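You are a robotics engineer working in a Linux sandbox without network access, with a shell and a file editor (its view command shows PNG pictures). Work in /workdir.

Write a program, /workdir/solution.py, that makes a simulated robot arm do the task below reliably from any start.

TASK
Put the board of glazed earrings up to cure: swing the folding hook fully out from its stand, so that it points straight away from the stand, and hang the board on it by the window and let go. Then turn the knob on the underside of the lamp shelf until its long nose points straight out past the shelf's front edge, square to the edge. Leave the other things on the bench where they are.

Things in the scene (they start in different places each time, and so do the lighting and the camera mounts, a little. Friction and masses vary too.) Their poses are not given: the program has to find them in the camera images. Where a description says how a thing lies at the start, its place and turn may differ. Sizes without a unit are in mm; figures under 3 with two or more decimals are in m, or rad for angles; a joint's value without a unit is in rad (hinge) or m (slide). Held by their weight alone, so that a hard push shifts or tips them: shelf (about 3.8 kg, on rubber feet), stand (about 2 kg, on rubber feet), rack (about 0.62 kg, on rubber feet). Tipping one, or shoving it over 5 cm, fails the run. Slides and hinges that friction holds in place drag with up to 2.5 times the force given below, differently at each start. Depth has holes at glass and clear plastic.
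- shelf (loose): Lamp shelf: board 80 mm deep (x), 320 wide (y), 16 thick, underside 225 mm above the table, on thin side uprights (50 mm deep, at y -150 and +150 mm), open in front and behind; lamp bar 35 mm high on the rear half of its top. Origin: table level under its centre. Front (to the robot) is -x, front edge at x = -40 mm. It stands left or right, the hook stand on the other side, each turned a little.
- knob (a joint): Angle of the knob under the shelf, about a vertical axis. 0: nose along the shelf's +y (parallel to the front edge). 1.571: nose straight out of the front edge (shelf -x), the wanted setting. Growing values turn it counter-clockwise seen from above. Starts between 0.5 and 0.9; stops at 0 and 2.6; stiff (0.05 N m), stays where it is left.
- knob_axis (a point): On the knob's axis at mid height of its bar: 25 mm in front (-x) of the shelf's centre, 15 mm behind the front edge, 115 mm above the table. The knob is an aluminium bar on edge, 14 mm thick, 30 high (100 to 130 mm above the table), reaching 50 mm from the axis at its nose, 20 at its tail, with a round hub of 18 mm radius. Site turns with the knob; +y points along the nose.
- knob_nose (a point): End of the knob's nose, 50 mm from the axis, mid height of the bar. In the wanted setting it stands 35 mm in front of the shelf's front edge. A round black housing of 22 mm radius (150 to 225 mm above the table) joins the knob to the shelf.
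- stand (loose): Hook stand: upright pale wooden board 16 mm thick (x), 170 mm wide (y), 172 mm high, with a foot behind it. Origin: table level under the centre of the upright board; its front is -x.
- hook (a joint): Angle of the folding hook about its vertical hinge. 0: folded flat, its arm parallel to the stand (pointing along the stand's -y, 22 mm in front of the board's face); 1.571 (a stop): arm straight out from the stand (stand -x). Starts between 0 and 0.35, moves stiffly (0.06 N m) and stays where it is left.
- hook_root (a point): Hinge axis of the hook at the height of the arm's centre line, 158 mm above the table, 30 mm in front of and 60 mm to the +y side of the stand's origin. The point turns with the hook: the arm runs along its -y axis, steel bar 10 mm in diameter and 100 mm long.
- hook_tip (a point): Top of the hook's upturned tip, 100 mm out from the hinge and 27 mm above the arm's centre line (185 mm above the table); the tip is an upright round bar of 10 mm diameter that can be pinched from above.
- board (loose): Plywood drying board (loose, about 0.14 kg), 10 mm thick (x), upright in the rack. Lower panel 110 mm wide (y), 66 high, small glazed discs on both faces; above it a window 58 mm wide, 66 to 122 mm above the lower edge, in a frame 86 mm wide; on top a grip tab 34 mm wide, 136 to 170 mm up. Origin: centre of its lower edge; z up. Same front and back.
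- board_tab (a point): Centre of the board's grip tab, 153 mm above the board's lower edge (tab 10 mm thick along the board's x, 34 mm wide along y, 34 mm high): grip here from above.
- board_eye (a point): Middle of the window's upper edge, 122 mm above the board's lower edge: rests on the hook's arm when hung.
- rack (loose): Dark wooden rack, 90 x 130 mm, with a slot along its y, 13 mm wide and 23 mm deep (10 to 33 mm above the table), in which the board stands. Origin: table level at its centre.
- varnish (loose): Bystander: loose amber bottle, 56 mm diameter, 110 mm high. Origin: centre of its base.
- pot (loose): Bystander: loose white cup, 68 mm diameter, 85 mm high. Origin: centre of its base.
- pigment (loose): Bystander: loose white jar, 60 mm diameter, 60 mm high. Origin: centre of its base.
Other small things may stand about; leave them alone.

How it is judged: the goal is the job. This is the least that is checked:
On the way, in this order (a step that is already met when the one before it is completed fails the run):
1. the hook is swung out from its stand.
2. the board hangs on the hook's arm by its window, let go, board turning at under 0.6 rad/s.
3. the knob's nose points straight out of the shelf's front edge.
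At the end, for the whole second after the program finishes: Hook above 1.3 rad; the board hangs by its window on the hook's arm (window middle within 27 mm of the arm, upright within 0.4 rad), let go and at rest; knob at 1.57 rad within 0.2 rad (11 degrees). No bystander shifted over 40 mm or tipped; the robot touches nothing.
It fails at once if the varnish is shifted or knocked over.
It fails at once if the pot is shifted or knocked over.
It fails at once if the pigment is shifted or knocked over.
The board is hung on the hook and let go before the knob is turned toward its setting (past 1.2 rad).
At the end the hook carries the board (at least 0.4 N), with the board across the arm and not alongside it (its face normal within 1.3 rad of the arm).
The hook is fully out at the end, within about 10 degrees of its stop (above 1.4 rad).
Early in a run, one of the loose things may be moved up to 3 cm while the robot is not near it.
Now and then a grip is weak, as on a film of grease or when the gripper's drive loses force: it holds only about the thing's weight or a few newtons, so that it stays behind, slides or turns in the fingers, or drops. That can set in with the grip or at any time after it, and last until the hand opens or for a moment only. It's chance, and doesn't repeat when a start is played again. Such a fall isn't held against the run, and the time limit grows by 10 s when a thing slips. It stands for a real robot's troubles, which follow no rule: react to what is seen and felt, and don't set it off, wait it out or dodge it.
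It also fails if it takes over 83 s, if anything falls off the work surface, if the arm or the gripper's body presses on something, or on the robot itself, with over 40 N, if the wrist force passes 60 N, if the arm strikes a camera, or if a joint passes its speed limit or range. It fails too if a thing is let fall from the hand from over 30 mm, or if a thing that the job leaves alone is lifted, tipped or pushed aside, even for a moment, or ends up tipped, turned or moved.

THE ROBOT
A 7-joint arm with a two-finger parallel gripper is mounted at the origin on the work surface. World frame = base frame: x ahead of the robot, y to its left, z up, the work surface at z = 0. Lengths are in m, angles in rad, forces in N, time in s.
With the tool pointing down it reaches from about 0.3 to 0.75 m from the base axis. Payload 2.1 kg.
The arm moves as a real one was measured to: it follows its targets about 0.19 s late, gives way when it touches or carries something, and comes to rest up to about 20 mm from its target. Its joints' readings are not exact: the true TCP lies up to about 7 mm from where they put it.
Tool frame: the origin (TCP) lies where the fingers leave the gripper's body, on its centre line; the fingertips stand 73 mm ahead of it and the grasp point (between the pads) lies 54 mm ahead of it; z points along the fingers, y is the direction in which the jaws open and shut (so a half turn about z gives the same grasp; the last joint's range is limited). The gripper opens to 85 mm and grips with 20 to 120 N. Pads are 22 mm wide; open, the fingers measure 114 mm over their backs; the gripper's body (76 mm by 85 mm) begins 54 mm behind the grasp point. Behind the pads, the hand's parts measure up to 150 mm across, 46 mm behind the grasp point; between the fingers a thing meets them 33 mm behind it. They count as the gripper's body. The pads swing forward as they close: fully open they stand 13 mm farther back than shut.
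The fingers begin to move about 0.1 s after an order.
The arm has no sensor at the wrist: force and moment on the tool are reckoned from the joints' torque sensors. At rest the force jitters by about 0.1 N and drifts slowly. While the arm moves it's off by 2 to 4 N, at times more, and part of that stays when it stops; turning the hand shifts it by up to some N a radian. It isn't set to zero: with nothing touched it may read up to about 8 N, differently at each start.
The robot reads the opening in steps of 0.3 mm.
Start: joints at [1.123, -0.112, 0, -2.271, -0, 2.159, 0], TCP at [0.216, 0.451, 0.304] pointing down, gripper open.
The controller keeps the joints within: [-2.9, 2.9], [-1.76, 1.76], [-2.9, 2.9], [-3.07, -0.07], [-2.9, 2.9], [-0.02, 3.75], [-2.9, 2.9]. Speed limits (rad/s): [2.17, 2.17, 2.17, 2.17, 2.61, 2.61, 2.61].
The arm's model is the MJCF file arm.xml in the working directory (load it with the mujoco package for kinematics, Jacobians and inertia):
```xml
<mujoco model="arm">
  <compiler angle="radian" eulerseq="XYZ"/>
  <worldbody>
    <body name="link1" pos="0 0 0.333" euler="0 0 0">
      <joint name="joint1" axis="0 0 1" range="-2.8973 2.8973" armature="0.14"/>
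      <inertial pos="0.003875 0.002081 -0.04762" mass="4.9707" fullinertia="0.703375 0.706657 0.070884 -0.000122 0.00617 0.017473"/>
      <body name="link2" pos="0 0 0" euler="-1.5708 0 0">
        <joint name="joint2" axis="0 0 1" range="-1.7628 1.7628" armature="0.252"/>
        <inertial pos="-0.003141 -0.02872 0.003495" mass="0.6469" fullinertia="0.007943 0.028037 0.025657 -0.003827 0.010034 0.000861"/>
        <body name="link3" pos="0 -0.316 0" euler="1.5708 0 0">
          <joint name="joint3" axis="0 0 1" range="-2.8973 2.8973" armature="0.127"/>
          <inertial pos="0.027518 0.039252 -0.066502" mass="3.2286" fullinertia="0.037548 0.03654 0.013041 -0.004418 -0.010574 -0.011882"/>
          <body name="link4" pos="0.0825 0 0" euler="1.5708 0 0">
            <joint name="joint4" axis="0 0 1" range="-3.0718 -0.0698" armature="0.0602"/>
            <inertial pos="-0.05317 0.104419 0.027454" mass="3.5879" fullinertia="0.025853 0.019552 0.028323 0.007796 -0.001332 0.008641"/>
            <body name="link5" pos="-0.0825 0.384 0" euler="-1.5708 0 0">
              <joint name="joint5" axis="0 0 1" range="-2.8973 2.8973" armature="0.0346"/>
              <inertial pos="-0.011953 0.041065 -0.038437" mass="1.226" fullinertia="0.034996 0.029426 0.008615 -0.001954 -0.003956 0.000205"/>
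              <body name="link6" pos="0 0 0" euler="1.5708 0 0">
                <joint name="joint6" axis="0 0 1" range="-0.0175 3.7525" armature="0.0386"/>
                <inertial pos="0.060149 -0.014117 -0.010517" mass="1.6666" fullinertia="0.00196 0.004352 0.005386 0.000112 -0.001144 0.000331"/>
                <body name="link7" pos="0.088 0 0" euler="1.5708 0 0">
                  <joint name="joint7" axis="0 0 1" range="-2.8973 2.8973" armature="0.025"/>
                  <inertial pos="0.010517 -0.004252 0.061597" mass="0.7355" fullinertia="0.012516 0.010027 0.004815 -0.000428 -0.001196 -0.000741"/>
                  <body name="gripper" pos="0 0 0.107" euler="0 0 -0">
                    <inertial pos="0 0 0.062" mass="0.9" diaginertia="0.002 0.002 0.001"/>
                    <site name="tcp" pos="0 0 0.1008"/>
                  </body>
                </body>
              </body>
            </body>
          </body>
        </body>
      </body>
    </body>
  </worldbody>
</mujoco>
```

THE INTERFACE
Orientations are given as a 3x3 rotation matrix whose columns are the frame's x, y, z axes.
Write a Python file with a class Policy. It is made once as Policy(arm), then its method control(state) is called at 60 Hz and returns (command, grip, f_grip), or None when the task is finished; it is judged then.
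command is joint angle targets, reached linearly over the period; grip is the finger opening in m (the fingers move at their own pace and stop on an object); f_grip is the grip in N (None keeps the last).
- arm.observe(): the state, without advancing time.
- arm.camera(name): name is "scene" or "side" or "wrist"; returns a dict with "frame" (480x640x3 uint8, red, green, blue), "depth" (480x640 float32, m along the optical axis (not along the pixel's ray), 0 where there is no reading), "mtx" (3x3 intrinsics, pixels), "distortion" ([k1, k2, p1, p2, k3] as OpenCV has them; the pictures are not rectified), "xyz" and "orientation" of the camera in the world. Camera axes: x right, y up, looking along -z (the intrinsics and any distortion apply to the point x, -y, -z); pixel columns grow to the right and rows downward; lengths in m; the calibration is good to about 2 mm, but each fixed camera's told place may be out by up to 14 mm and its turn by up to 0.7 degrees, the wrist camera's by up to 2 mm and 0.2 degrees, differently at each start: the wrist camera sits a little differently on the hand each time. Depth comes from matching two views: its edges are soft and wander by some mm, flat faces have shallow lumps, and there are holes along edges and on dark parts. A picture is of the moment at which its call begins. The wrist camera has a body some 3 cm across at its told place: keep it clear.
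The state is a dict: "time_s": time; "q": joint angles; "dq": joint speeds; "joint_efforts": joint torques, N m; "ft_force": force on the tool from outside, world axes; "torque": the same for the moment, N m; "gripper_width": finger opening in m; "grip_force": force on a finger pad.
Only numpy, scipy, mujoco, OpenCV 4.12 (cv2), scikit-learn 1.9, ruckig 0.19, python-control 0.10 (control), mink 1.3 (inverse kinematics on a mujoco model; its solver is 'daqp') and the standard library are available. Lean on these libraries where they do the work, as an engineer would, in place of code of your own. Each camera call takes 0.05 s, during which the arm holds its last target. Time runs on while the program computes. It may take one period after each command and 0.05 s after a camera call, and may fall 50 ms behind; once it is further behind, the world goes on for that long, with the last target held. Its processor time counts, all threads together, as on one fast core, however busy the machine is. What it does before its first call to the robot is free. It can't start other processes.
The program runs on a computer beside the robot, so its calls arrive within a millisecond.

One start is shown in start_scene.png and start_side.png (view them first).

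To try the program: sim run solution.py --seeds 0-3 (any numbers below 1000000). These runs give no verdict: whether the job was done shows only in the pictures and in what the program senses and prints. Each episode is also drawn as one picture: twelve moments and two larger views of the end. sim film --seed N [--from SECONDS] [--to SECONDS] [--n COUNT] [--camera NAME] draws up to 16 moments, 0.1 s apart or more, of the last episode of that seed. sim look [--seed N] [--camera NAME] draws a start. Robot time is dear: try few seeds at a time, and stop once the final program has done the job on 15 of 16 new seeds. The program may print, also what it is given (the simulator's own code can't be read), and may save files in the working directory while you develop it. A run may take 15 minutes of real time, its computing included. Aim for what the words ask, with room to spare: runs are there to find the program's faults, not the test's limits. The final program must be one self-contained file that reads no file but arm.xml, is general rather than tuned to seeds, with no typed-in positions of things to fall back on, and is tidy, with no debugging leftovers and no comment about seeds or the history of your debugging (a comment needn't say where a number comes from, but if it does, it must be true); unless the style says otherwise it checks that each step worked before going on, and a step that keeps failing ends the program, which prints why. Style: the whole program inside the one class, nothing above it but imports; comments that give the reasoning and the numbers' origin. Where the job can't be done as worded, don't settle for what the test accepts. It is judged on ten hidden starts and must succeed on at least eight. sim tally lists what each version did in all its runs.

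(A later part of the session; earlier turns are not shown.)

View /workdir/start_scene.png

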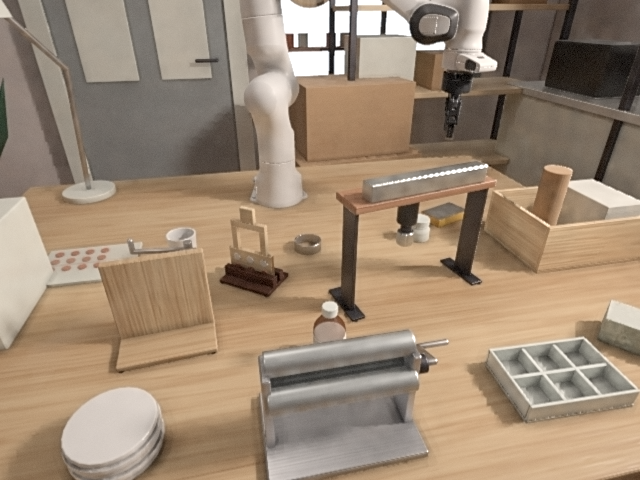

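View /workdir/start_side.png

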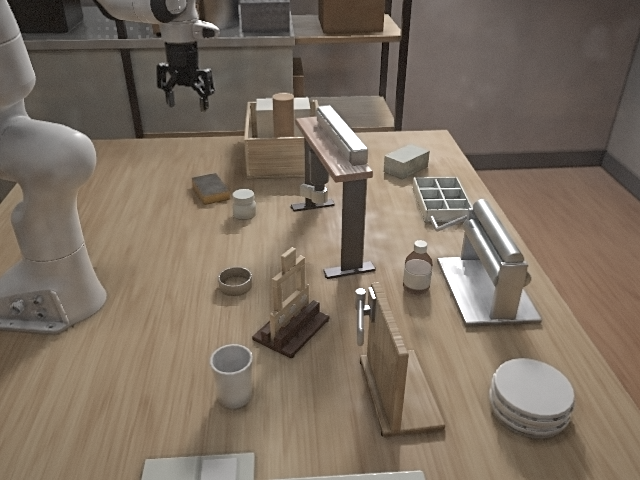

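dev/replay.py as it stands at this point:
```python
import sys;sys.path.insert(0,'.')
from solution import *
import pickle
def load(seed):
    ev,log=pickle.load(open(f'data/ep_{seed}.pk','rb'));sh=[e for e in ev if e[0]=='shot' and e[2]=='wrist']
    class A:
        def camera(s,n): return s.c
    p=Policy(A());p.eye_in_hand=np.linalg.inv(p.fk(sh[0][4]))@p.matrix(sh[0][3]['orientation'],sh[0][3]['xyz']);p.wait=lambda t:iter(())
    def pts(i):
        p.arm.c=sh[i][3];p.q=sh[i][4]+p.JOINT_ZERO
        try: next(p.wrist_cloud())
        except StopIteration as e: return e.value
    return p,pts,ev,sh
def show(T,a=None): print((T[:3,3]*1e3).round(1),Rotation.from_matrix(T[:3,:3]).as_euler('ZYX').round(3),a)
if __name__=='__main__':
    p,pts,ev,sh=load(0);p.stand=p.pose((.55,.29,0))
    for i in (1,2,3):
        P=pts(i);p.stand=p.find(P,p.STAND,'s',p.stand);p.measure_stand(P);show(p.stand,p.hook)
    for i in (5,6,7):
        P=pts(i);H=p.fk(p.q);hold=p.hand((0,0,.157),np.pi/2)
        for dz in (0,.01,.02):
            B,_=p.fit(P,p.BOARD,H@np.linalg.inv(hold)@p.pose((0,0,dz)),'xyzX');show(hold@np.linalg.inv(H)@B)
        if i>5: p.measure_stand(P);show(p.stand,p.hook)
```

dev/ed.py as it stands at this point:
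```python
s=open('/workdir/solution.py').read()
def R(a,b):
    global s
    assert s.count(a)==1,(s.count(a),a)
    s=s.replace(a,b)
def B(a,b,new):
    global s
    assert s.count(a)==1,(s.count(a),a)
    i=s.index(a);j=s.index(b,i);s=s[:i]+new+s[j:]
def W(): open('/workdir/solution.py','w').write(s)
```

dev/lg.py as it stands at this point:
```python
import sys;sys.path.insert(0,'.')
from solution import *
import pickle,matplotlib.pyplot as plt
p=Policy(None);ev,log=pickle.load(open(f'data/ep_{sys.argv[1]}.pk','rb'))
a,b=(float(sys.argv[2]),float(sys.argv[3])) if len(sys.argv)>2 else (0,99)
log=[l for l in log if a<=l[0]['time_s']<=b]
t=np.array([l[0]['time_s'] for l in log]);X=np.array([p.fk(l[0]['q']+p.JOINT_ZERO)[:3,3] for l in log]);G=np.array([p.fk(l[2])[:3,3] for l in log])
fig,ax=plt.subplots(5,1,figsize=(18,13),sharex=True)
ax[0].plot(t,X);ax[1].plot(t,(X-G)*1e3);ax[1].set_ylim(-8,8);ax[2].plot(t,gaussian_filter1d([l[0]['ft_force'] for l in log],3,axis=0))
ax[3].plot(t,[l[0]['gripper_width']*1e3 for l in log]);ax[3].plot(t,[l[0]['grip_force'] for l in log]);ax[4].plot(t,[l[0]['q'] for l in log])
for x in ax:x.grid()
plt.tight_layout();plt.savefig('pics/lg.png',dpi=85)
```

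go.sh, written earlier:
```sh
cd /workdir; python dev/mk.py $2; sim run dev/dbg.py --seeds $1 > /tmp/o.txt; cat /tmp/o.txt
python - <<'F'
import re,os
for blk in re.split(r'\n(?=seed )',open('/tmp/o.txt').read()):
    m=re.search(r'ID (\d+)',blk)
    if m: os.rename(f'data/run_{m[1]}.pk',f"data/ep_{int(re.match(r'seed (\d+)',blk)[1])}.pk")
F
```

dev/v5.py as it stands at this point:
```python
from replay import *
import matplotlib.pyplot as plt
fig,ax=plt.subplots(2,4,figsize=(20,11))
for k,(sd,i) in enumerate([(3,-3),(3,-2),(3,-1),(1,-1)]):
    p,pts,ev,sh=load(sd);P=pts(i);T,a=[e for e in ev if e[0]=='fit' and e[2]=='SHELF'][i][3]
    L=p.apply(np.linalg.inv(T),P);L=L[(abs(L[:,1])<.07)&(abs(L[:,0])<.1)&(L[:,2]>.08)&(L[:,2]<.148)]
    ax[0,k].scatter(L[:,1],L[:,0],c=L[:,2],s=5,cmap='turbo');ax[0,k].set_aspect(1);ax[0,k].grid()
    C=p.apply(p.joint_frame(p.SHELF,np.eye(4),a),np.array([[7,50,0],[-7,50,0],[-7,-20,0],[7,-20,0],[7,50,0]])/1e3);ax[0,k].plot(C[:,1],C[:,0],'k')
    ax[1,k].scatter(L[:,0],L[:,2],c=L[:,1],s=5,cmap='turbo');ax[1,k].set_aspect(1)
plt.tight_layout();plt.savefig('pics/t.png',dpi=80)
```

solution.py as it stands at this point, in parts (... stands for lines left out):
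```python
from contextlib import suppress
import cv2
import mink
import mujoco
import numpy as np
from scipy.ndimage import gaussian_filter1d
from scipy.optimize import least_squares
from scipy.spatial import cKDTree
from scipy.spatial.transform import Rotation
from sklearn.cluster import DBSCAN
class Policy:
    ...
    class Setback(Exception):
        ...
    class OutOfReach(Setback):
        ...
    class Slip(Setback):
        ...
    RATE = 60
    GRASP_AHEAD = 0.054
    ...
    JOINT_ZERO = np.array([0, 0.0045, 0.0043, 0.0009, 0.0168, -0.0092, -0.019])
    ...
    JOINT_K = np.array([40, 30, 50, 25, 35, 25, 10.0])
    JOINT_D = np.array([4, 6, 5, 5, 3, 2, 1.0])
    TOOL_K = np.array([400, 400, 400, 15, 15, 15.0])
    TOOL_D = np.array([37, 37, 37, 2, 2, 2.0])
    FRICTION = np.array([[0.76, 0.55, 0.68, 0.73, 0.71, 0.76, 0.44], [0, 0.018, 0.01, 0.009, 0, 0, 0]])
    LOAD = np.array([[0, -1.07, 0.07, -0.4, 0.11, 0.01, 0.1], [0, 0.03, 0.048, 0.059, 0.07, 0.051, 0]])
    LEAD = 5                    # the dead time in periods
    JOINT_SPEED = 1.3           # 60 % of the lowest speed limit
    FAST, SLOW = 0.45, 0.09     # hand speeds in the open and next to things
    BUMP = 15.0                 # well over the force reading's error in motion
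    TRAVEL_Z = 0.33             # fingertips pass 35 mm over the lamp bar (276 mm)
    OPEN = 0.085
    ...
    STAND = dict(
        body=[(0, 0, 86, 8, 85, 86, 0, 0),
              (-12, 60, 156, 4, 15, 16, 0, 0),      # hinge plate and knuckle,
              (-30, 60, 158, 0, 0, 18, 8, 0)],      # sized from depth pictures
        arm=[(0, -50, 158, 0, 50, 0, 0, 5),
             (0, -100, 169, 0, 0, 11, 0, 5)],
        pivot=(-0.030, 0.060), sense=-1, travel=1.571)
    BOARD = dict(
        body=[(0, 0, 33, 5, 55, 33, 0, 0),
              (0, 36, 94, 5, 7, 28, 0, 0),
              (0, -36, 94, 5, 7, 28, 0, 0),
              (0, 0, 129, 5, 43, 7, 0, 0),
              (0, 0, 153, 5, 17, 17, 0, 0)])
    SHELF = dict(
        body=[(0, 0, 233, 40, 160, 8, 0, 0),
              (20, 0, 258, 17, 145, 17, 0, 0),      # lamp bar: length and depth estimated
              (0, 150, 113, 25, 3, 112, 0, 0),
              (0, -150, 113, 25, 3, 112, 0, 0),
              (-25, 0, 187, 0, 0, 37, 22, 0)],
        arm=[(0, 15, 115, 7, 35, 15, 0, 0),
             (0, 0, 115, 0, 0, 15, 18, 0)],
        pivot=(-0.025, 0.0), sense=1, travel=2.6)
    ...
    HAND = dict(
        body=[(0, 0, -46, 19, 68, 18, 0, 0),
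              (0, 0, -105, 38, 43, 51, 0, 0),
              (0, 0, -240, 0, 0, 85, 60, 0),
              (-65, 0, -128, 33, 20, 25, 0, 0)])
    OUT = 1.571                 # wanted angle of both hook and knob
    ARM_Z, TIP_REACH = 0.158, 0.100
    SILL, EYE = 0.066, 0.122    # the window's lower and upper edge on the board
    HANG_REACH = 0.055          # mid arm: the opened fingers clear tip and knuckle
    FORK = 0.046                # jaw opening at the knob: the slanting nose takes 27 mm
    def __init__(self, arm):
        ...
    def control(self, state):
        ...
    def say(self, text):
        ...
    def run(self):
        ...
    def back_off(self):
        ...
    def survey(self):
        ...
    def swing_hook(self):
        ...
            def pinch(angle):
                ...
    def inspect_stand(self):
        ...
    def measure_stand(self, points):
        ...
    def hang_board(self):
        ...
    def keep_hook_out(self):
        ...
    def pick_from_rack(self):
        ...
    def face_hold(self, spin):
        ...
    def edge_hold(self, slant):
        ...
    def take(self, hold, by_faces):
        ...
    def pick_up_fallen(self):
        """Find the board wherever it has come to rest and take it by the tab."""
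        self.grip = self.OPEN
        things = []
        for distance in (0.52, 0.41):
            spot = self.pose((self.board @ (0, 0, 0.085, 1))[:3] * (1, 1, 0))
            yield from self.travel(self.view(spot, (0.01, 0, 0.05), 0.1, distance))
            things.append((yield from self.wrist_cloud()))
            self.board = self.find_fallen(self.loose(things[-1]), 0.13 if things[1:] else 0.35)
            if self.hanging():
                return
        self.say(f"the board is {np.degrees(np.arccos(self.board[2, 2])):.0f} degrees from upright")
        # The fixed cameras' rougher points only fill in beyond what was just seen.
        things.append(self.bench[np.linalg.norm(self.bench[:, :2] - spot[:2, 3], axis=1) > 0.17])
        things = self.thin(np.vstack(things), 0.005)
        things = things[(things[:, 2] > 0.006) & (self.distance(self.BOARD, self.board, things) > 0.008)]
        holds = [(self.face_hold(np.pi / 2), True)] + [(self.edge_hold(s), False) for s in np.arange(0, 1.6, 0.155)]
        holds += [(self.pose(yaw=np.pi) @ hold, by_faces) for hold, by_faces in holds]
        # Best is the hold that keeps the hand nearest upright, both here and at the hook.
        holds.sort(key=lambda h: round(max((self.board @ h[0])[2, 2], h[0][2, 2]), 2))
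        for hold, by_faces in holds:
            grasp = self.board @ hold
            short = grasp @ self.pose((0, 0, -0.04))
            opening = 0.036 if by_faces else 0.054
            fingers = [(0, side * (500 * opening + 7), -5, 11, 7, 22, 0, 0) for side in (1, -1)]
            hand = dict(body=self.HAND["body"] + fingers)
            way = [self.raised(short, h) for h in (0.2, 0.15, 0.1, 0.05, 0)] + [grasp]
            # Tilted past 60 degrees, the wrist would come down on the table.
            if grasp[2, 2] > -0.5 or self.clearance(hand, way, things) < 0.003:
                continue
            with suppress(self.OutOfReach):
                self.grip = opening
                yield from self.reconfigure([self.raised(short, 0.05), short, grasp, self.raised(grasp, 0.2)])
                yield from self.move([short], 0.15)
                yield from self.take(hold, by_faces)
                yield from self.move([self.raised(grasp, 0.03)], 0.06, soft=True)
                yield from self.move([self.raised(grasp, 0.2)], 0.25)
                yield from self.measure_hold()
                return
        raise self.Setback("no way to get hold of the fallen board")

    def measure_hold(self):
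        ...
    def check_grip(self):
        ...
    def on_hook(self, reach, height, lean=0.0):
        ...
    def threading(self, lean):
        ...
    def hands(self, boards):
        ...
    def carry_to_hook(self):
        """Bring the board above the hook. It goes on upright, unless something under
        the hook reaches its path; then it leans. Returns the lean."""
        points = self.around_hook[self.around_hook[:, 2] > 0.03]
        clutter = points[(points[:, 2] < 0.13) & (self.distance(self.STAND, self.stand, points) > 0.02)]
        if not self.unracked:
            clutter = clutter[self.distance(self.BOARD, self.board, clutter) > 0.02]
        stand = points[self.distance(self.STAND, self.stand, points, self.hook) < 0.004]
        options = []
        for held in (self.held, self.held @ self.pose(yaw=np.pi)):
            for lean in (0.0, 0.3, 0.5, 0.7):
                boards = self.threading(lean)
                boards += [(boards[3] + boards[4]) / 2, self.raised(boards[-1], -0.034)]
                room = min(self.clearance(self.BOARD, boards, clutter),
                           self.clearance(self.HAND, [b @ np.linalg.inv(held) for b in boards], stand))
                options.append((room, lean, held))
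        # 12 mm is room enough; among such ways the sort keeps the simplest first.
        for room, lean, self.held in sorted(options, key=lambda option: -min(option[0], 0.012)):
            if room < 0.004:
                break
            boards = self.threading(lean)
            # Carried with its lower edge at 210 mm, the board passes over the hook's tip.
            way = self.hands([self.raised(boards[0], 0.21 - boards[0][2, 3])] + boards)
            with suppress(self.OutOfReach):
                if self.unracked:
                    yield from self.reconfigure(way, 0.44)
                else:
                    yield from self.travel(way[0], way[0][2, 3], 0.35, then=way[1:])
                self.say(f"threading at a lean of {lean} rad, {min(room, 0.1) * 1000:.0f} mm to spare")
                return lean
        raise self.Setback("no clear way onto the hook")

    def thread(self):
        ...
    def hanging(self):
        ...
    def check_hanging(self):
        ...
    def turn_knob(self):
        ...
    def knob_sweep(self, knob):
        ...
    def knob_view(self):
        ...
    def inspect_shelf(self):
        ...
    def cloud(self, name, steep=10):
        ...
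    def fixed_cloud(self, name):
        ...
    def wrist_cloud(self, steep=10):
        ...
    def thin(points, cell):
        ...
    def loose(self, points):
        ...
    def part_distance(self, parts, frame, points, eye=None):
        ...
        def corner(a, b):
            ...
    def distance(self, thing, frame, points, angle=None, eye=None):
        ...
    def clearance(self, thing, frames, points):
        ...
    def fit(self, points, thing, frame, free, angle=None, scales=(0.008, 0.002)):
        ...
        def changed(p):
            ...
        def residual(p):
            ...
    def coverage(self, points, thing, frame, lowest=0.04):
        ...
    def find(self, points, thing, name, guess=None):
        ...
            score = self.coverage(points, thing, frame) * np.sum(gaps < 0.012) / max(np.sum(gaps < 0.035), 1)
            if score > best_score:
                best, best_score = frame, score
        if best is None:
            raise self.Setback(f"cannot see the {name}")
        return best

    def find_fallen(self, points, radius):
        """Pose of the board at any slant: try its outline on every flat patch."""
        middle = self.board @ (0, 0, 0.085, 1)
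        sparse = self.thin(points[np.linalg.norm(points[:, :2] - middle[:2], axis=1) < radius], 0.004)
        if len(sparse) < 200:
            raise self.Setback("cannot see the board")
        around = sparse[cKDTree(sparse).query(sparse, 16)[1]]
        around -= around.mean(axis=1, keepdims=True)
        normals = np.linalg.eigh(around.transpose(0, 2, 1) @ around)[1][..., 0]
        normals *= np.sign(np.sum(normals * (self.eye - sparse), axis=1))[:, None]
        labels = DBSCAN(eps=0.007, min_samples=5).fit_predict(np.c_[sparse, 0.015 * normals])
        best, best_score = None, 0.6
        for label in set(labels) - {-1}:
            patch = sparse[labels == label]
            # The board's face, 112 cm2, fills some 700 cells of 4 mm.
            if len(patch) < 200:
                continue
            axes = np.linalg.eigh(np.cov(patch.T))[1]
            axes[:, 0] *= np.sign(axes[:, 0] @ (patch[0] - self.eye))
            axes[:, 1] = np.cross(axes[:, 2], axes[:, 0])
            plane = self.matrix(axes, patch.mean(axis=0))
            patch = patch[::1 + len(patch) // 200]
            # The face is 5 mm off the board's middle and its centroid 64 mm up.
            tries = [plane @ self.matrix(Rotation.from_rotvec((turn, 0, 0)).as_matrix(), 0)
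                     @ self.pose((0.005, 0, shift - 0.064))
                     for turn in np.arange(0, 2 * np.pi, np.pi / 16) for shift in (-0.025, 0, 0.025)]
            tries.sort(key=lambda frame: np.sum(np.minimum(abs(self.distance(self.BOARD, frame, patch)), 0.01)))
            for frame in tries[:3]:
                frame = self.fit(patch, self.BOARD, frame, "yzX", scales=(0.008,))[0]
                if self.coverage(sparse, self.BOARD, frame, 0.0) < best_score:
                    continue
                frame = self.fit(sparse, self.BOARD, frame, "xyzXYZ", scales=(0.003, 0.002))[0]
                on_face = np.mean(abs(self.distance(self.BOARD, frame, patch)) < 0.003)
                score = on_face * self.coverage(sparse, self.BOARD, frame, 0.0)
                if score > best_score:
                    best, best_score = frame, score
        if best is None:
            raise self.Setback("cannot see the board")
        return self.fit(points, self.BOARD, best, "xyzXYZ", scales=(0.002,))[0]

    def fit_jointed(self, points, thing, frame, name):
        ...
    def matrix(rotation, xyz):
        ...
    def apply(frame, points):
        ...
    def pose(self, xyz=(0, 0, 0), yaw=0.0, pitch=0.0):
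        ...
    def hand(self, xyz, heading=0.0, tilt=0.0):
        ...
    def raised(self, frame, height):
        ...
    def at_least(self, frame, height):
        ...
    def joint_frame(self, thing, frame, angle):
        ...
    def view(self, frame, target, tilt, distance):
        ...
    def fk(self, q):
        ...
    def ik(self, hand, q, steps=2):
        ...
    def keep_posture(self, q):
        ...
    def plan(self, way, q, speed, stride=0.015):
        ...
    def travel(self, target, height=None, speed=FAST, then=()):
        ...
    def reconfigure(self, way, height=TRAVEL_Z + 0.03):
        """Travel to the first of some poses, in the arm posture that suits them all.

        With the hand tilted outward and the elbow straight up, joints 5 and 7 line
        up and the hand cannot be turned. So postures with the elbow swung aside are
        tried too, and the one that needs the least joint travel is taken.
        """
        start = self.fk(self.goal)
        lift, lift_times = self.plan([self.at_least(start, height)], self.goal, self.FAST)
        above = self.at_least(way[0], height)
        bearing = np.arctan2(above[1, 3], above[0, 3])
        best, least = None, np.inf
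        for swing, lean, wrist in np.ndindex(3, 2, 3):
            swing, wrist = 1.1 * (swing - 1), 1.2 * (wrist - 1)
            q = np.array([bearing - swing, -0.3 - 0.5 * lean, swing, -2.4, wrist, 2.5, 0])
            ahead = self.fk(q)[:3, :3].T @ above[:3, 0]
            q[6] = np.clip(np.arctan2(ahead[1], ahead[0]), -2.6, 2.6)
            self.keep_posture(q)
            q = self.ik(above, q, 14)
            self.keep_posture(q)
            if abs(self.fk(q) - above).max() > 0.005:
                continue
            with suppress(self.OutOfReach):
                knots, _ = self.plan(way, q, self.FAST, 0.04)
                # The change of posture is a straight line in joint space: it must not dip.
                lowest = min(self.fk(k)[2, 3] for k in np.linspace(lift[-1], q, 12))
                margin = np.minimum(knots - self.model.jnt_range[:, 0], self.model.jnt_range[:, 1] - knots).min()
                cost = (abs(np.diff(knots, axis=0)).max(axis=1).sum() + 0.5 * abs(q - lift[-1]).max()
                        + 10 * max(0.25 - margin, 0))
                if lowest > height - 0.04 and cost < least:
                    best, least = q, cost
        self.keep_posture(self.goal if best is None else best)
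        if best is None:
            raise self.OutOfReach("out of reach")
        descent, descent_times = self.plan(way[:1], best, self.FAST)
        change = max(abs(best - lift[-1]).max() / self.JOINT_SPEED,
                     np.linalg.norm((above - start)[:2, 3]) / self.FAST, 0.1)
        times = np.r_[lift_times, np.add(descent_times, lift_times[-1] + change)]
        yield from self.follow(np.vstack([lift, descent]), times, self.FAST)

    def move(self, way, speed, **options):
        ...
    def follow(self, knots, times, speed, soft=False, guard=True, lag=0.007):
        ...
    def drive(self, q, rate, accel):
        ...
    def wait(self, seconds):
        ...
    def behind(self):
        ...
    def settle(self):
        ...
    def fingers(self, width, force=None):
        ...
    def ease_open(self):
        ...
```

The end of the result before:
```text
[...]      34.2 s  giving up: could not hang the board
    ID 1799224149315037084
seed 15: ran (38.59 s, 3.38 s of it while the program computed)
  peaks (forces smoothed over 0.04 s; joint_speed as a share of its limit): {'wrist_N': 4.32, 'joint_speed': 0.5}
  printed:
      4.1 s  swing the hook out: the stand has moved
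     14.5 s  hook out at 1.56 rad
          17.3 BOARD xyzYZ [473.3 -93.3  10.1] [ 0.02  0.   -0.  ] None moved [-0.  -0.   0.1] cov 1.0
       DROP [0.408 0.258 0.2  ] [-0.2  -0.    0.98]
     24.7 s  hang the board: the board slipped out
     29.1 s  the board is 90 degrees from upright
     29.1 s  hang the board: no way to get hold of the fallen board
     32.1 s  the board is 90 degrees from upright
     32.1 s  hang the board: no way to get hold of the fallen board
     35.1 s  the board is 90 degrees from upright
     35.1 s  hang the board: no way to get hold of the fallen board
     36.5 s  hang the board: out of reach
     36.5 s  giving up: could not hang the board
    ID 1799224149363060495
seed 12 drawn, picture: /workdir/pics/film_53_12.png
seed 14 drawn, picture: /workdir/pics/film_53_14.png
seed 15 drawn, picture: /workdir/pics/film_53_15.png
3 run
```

```bash
cd /workdir; python - <<'E'
import pickle,cv2,numpy as np
ims=[]
for sd,ts in ((12,[23.4,31.2]),(14,[22.3,24]),(15,[29.1,38])):
    ev,_=pickle.load(open(f'data/ep_{sd}.pk','rb'));sh=[e for e in ev if e[0]=='shot' and e[2]=='wrist']
    for t in ts:
        e=min(sh,key=lambda e:abs(e[1]-t));im=e[3]['frame'][...,::-1].copy();cv2.putText(im,f'{sd} {e[1]:.1f}',(5,25),0,.8,(255,255,255),2);ims.append(im)
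cv2.imwrite('pics/t.png',np.vstack([np.hstack(ims[i:i+3]) for i in (0,3)]))
E
cat > dev/t_12.py <<'E'
from replay import *
p,pts,ev,sh=load(12)
f=[e for e in ev if e[0]=='fit'];p.stand,p.hook=[e for e in f if e[2]=='STAND'][-1][3]
P=pts(4);pts(-1);B=[e for e in f if e[2]=='BOARD'][-3][3][0];held=np.linalg.inv(p.fk(p.q))@B;show(np.linalg.inv(held));show(p.edge_hold(1.24))
st=P[p.distance(p.STAND,p.stand,P,p.hook)<.004]
for b in p.threading(0)[3:5]+[p.raised(p.threading(0)[-1],-.034)]:
    print([round(p.clearance(dict(body=[part]),[b@np.linalg.inv(held)],st),3) for part in p.HAND['body']])
E
python dev/t_12.py
```

View /workdir/pics/t.png

```text
[-18.5  -0.  163.7] [ 0.    -1.195  3.142] None
[-18.    0.  162.3] [ 0.    -1.24   3.142] None
[np.float64(0.096), np.float64(0.12), np.float64(0.221), np.float64(0.169)]
[np.float64(0.049), np.float64(0.053), np.float64(0.148), np.float64(0.096)]
[np.float64(0.015), np.float64(0.034), np.float64(0.135), np.float64(0.083)]
```

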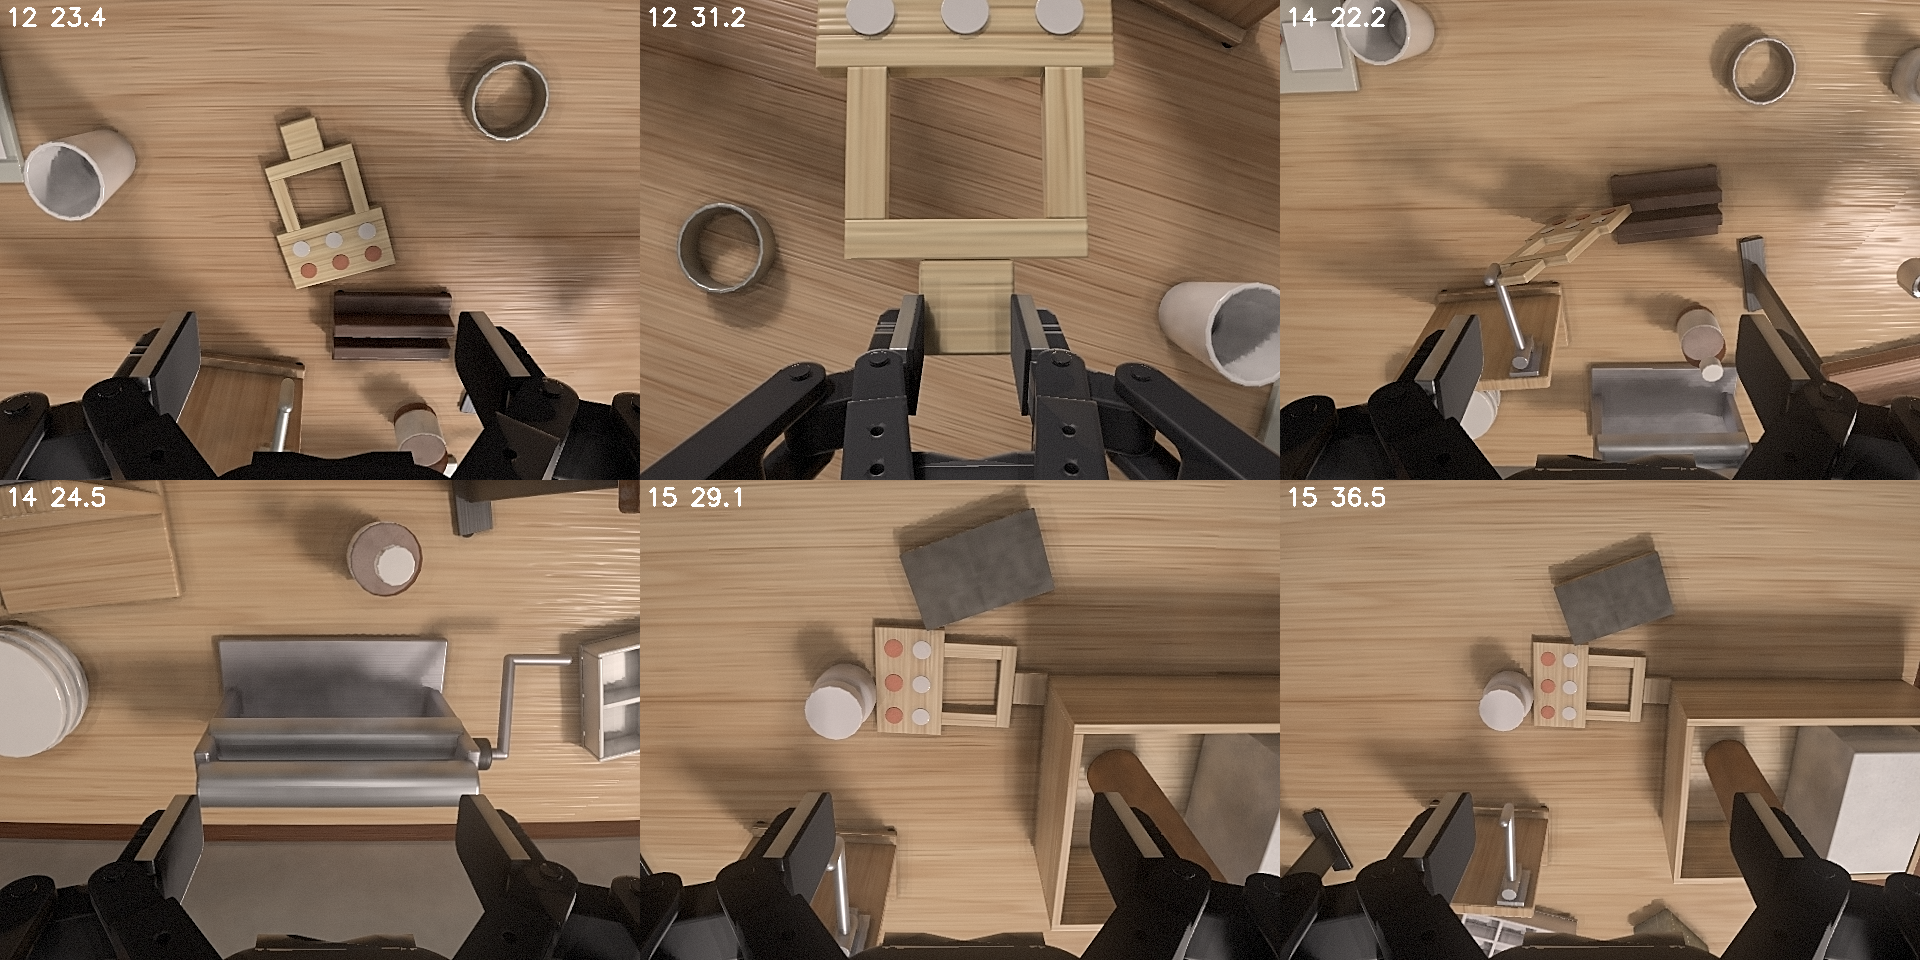

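```bash
cd /workdir; cat > dev/e8.py <<'E'
from ed import *
B('''        things = []
        for distance in''','''        self.say(f"the board is''','''        spot = self.pose((self.board @ (0, 0, 0.085, 1))[:3] * (1, 1, 0))
        # A standing board shows no face from its own plane, so try several sides.
        for heading, tilt in ((0.0, 0.15), (0.9, 0.3), (-0.9, 0.3)):
            with suppress(self.Setback):
                yield from self.travel(self.view(spot @ self.pose(yaw=heading), (0, 0, 0.05), tilt, 0.52))
                wide = yield from self.wrist_cloud()
                rough = self.find_fallen(self.loose(wide), spot, 0.33)
                centre = self.pose((rough @ (0, 0, 0.085, 1))[:3] * (1, 1, 0), heading)
                yield from self.travel(self.view(centre, (0, 0, 0.06), tilt, 0.41))
                close = yield from self.wrist_cloud()
                self.board = self.find_fallen(self.loose(close), centre, 0.13)
                break
        else:
            raise self.Setback("cannot see the board")
        if self.hanging():
            return
''')
R('''        things.append(self.bench[np.linalg.norm(self.bench[:, :2] - spot[:2, 3], axis=1) > 0.17])
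        things = self.thin(np.vstack(things), 0.005)
''','''        beyond = self.bench[np.linalg.norm(self.bench[:, :2] - centre[:2, 3], axis=1) > 0.17]
        things = self.thin(np.vstack([wide, close, beyond]), 0.005)
''')
R("def find_fallen(self, points, radius):","def find_fallen(self, points, spot, radius):")
R('''        middle = self.board @ (0, 0, 0.085, 1)
''','')
R("points[:, :2] - middle[:2]","points[:, :2] - spot[:2, 3]")
R('''                score = on_face * self.coverage(sparse, self.BOARD, frame, 0.0)
                if score > best_score:
''','''                score = on_face * self.coverage(sparse, self.BOARD, frame, 0.0)
                # A solid plate has points where the board has its window.
                in_window = np.sum(self.part_distance([(0, 0, 94, 8, 20, 18, 0, 0)], frame, patch) < 0)
                if score > best_score and in_window < 5:
''')
R('''        lift, lift_times = self.plan([self.at_least(start, height)], self.goal, self.FAST)
''','''        # Close to the base a tilted hand may not rise straight up, but it will if it moves out.
        try:
            lift, lift_times = self.plan([self.at_least(start, height)], self.goal, self.FAST)
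        except self.OutOfReach:
            lift, lift_times = self.plan([self.pose(0.25 * start[:3, 3] * (1, 1, 0)) @ self.at_least(start, height)],
                                         self.goal, self.FAST)
''')
R("self.reconfigure(way, 0.44)","self.reconfigure(way, 0.42)")
W()
E
cat > dev/t_12.py <<'E'
from replay import *
p,pts,ev,sh=load(12)
f=[e for e in ev if e[0]=='fit'];p.stand,p.hook=[e for e in f if e[2]=='STAND'][-1][3]
p.around_hook=pts(4);pts(-1);B=[e for e in f if e[2]=='BOARD'][-3][3][0];p.held=np.linalg.inv(p.fk(p.q))@B;p.goal=p.q;print(p.q);p.keep_posture(p.q)
p.unracked=True;p.state=dict(time_s=0);p.follow=lambda *a:iter(())
try: p.plan([p.at_least(p.fk(p.q),.44)],p.q,.4);print('lift ok')
except p.Setback: print('lift fails')
oc=p.clearance
p.clearance=lambda *a:(print(round(oc(*a),3),end=' '),oc(*a))[1]
list(p.carry_to_hook())
E
python dev/t_12.py 2>&1 | tail -12
```

```text
[-1.31859345 -1.09544894  0.8649319  -2.88147273  1.1335338   1.90855377
  1.62890726]
lift ok
0.002 0.015 0.002 0.015 0.002 0.015 0.002 0.015 0.002 0.015 0.002 0.018 0.002 0.018 0.002 0.018 Traceback (most recent call last):
  File "/workdir/dev/t_12.py", line 10, in <module>
    list(p.carry_to_hook())
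    ~~~~^^^^^^^^^^^^^^^^^^^
  File "/workdir/solution.py", line 421, in carry_to_hook
    raise self.Setback("no clear way onto the hook")
solution.Policy.Setback: no clear way onto the hook
```

```bash
cd /workdir; python dev/e8.py; cat > dev/e9.py <<'E'
from ed import *
B("        # Close to the base a tilted","        above = self.at_least(way[0]","        lift, lift_times = self.plan([self.at_least(start, height)], self.goal, self.FAST)\n")
R('''        points = self.around_hook[self.around_hook[:, 2] > 0.03]
''','''        # The hanging board's lower edge is at 41 mm: anything lower is harmless.
        points = self.around_hook[self.around_hook[:, 2] > 0.04]
''')
R('''        if not self.unracked:
            clutter = clutter[self.distance(self.BOARD, self.board, clutter) > 0.02]
''','')
R('''"xyzYZ")[0]
''','''"xyzYZ")[0]
        self.around_hook = self.around_hook[self.distance(self.BOARD, racked, self.around_hook) > 0.02]
''')
W()
E
python dev/e9.py;  bash dev/go.sh 12,14,16,17 dev/flat.txt | grep -v "^ID\|STAND\|SHELF"
```

```text
seed 12: ran (33.72 s, 1.57 s of it while the program computed)
  peaks (forces smoothed over 0.04 s; joint_speed as a share of its limit): {'wrist_N': 7.35, 'joint_speed': 0.58}
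  printed:
     11.5 s  hook out at 1.56 rad
          12.8 BOARD xyzYZ [556.3 -13.3   9.7] [-0.015  0.005 -0.   ] None moved [-0.5  0.1 -0.3] cov 1.0
       DROP [ 0.519 -0.057  0.2  ] [-0.2  -0.03  0.98]
     19.7 s  hang the board: the board slipped out
     23.7 s  the board is 90 degrees from upright
     31.9 s  hang the board: no clear way onto the hook
     31.9 s  hang the board: no clear way onto the hook
     31.9 s  hang the board: no clear way onto the hook
     31.9 s  hang the board: no clear way onto the hook
     31.9 s  giving up: could not hang the board
    ID 1799224252735302472
seed 14: ran (70.9 s, 3.37 s of it while the program computed)
  peaks (forces smoothed over 0.04 s; joint_speed as a share of its limit): {'wrist_N': 11.45, 'joint_speed': 0.6}
  printed:
     11.4 s  hook out at 1.56 rad
          13.0 BOARD xyzYZ [524.9 -30.2   9.2] [ 0.118  0.006 -0.   ] None moved [-0.6 -0.3 -0.8] cov 1.0
       DROP [ 0.513 -0.11   0.2  ] [0.2  0.01 0.98]
     19.8 s  hang the board: the board slipped out
     23.9 s  the board is 23 degrees from upright
     27.9 s  hang the board: missed the board's tab
     32.2 s  the board is 21 degrees from upright
     36.2 s  hang the board: missed the board's tab
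     42.8 s  the board is 19 degrees from upright
     50.5 s  threading at a lean of 0.0 rad, 39 mm to spare
          58.9 BOARD xyzXYZ [ 572.2 -207.2   40.3] [0.156 0.003 0.008] None moved [ 0.4  1.4 -0.7] cov 1.0
     58.9 s  board hangs, hook at 1.55 rad
     69.3 s  knob at 1.57 rad
     69.3 s  done
    ID 1799224252827626159
seed 16: ran (73.47 s, 2.5 s of it while the program computed)
  peaks (forces smoothed over 0.04 s; joint_speed as a share of its limit): {'wrist_N': 7.98, 'joint_speed': 0.55}
  printed:
     10.9 s  hook out at 1.57 rad
          12.6 BOARD xyzYZ [473.4  75.6   9.7] [ 0.376 -0.    -0.   ] None moved [-0.1  0.4 -0.3] cov 1.0
     17.8 s  hang the board: the grip is weak
          21.0 BOARD xyzYZ [474.8  75.9   9.7] [ 0.368 -0.001 -0.   ] None moved [ 0.   0.3 -0.3] cov 1.0
     26.0 s  hang the board: the grip is weak
          29.2 BOARD xyzYZ [474.1  76.8   9.6] [ 0.364  0.008 -0.   ] None moved [-0.7  0.3 -0.4] cov 1.0
       DROP [0.478 0.242 0.2  ] [-0.2   0.01  0.98]
     36.2 s  hang the board: the board slipped out
     40.3 s  the board is 90 degrees from upright
     51.8 s  threading at a lean of 0.0 rad, 11 mm to spare
          60.7 BOARD xyzXYZ [552.5 269.5  40.6] [-0.168  0.002 -0.029] None moved [ 0.3 -0.8 -0.9] cov 1.0
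     60.7 s  board hangs, hook at 1.56 rad
     71.8 s  knob at 1.59 rad
     71.8 s  done
    ID 1799224253068459678
seed 17: ran (50.31 s, 2.31 s of it while the program computed)
  peaks (forces smoothed over 0.04 s; joint_speed as a share of its limit): {'wrist_N': 22.54, 'joint_speed': 0.57}
  printed:
      4.0 s  swing the hook out: the hand ran into something
     15.8 s  hook out at 1.56 rad
          17.2 BOARD xyzYZ [463.2  37.8   8.8] [-0.144  0.003  0.   ] None moved [-0.3 -0.1 -1.2] cov 1.0
       DROP [0.405 0.212 0.2  ] [-0.19 -0.05  0.98]
     24.3 s  hang the board: the board slipped out
     28.9 s  the board is 90 degrees from upright
     40.5 s  threading at a lean of 0.0 rad, 8 mm to spare
     44.1 s  hang the board: out of reach
     45.0 s  hang the board: the hand ran into something
     46.5 s  hang the board: the hand ran into something
     48.0 s  hang the board: the hand ran into something
     48.9 s  giving up: could not hang the board
    ID 1799224253071297473
seed 12 drawn, picture: /workdir/pics/film_57_12.png
seed 14 drawn, picture: /workdir/pics/film_57_14.png
seed 16 drawn, picture: /workdir/pics/film_57_16.png
seed 17 drawn, picture: /workdir/pics/film_57_17.png
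4 run
```

```bash
cd /workdir; python dev/lg.py 16 14 34; cp pics/lg.png pics/lg16.png; python dev/lg.py 17 36 50; cat > dev/t_12.py <<'E'
from replay import *
p,pts,ev,sh=load(12)
f=[e for e in ev if e[0]=='fit'];p.stand,p.hook=[e for e in f if e[2]=='STAND'][-1][3]
P=pts(4);rk=[e for e in f if e[2]=='BOARD'][0][3][0];P=P[(P[:,2]>.04)&(p.distance(p.BOARD,rk,P)>.02)]
C=P[(P[:,2]<.13)&(p.distance(p.STAND,p.stand,P)>.02)]
b=p.threading(0);b+=[p.raised(b[-1],-.034)]
g=np.min([p.distance(p.BOARD,x,C) for x in b],0);k=np.argsort(g)[:12];print(np.c_[g[k],p.apply(np.linalg.inv(p.stand),C[k])].round(3))
p,pts,ev,sh=load(16)
for e in ev:
    if e[0]=='fit' and e[2]=='BOARD' and e[1]<35: print(round(e[1],1),end=' ');show(np.linalg.inv(e[4]@np.linalg.inv(p.eye_in_hand))@e[3][0])
E
python dev/t_12.py
```

View /workdir/pics/lg16.png

View /workdir/pics/lg.png

View /workdir/pics/film_57_17.png

```text
[[0.144 0.022 0.215 0.051]
 [0.144 0.025 0.213 0.05 ]
 [0.145 0.021 0.218 0.045]
 [0.145 0.022 0.217 0.051]
 [0.145 0.023 0.216 0.046]
 [0.145 0.022 0.217 0.047]
 [0.145 0.025 0.214 0.05 ]
 [0.145 0.024 0.215 0.044]
 [0.145 0.024 0.215 0.048]
 [0.145 0.023 0.216 0.041]
 [0.146 0.027 0.212 0.047]
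 [0.146 0.021 0.219 0.042]]
12.6 [ -8.4  -5.5 297.8] [-0.081 -0.199 -3.124] None
17.1 [  0.4  -0.  163.6] [1.571 0.    3.14 ] None
17.1 [  0.4  -0.  163.6] [1.571 0.    3.14 ] None
17.1 [ -0.3  -0.  177.2] [1.571 0.    3.139] None
21.0 [ -2.1   1.9 299.4] [ 0.012 -0.198  3.139] None
25.5 [  7.2   0.  157.5] [1.571 0.    3.048] None
25.5 [  2.5   0.  172.3] [ 1.571  0.    -3.139] None
25.5 [  1.6   0.  186.3] [1.571 0.    3.14 ] None
29.2 [ -4.1   0.3 299.1] [ 0.009 -0.207  3.139] None
33.7 [  0.8   0.  153.4] [ 1.571  0.    -3.141] None
33.7 [  0.8   0.  153.4] [ 1.571  0.    -3.141] None
33.7 [  0.8   0.  153.4] [ 1.571  0.    -3.141] None
```

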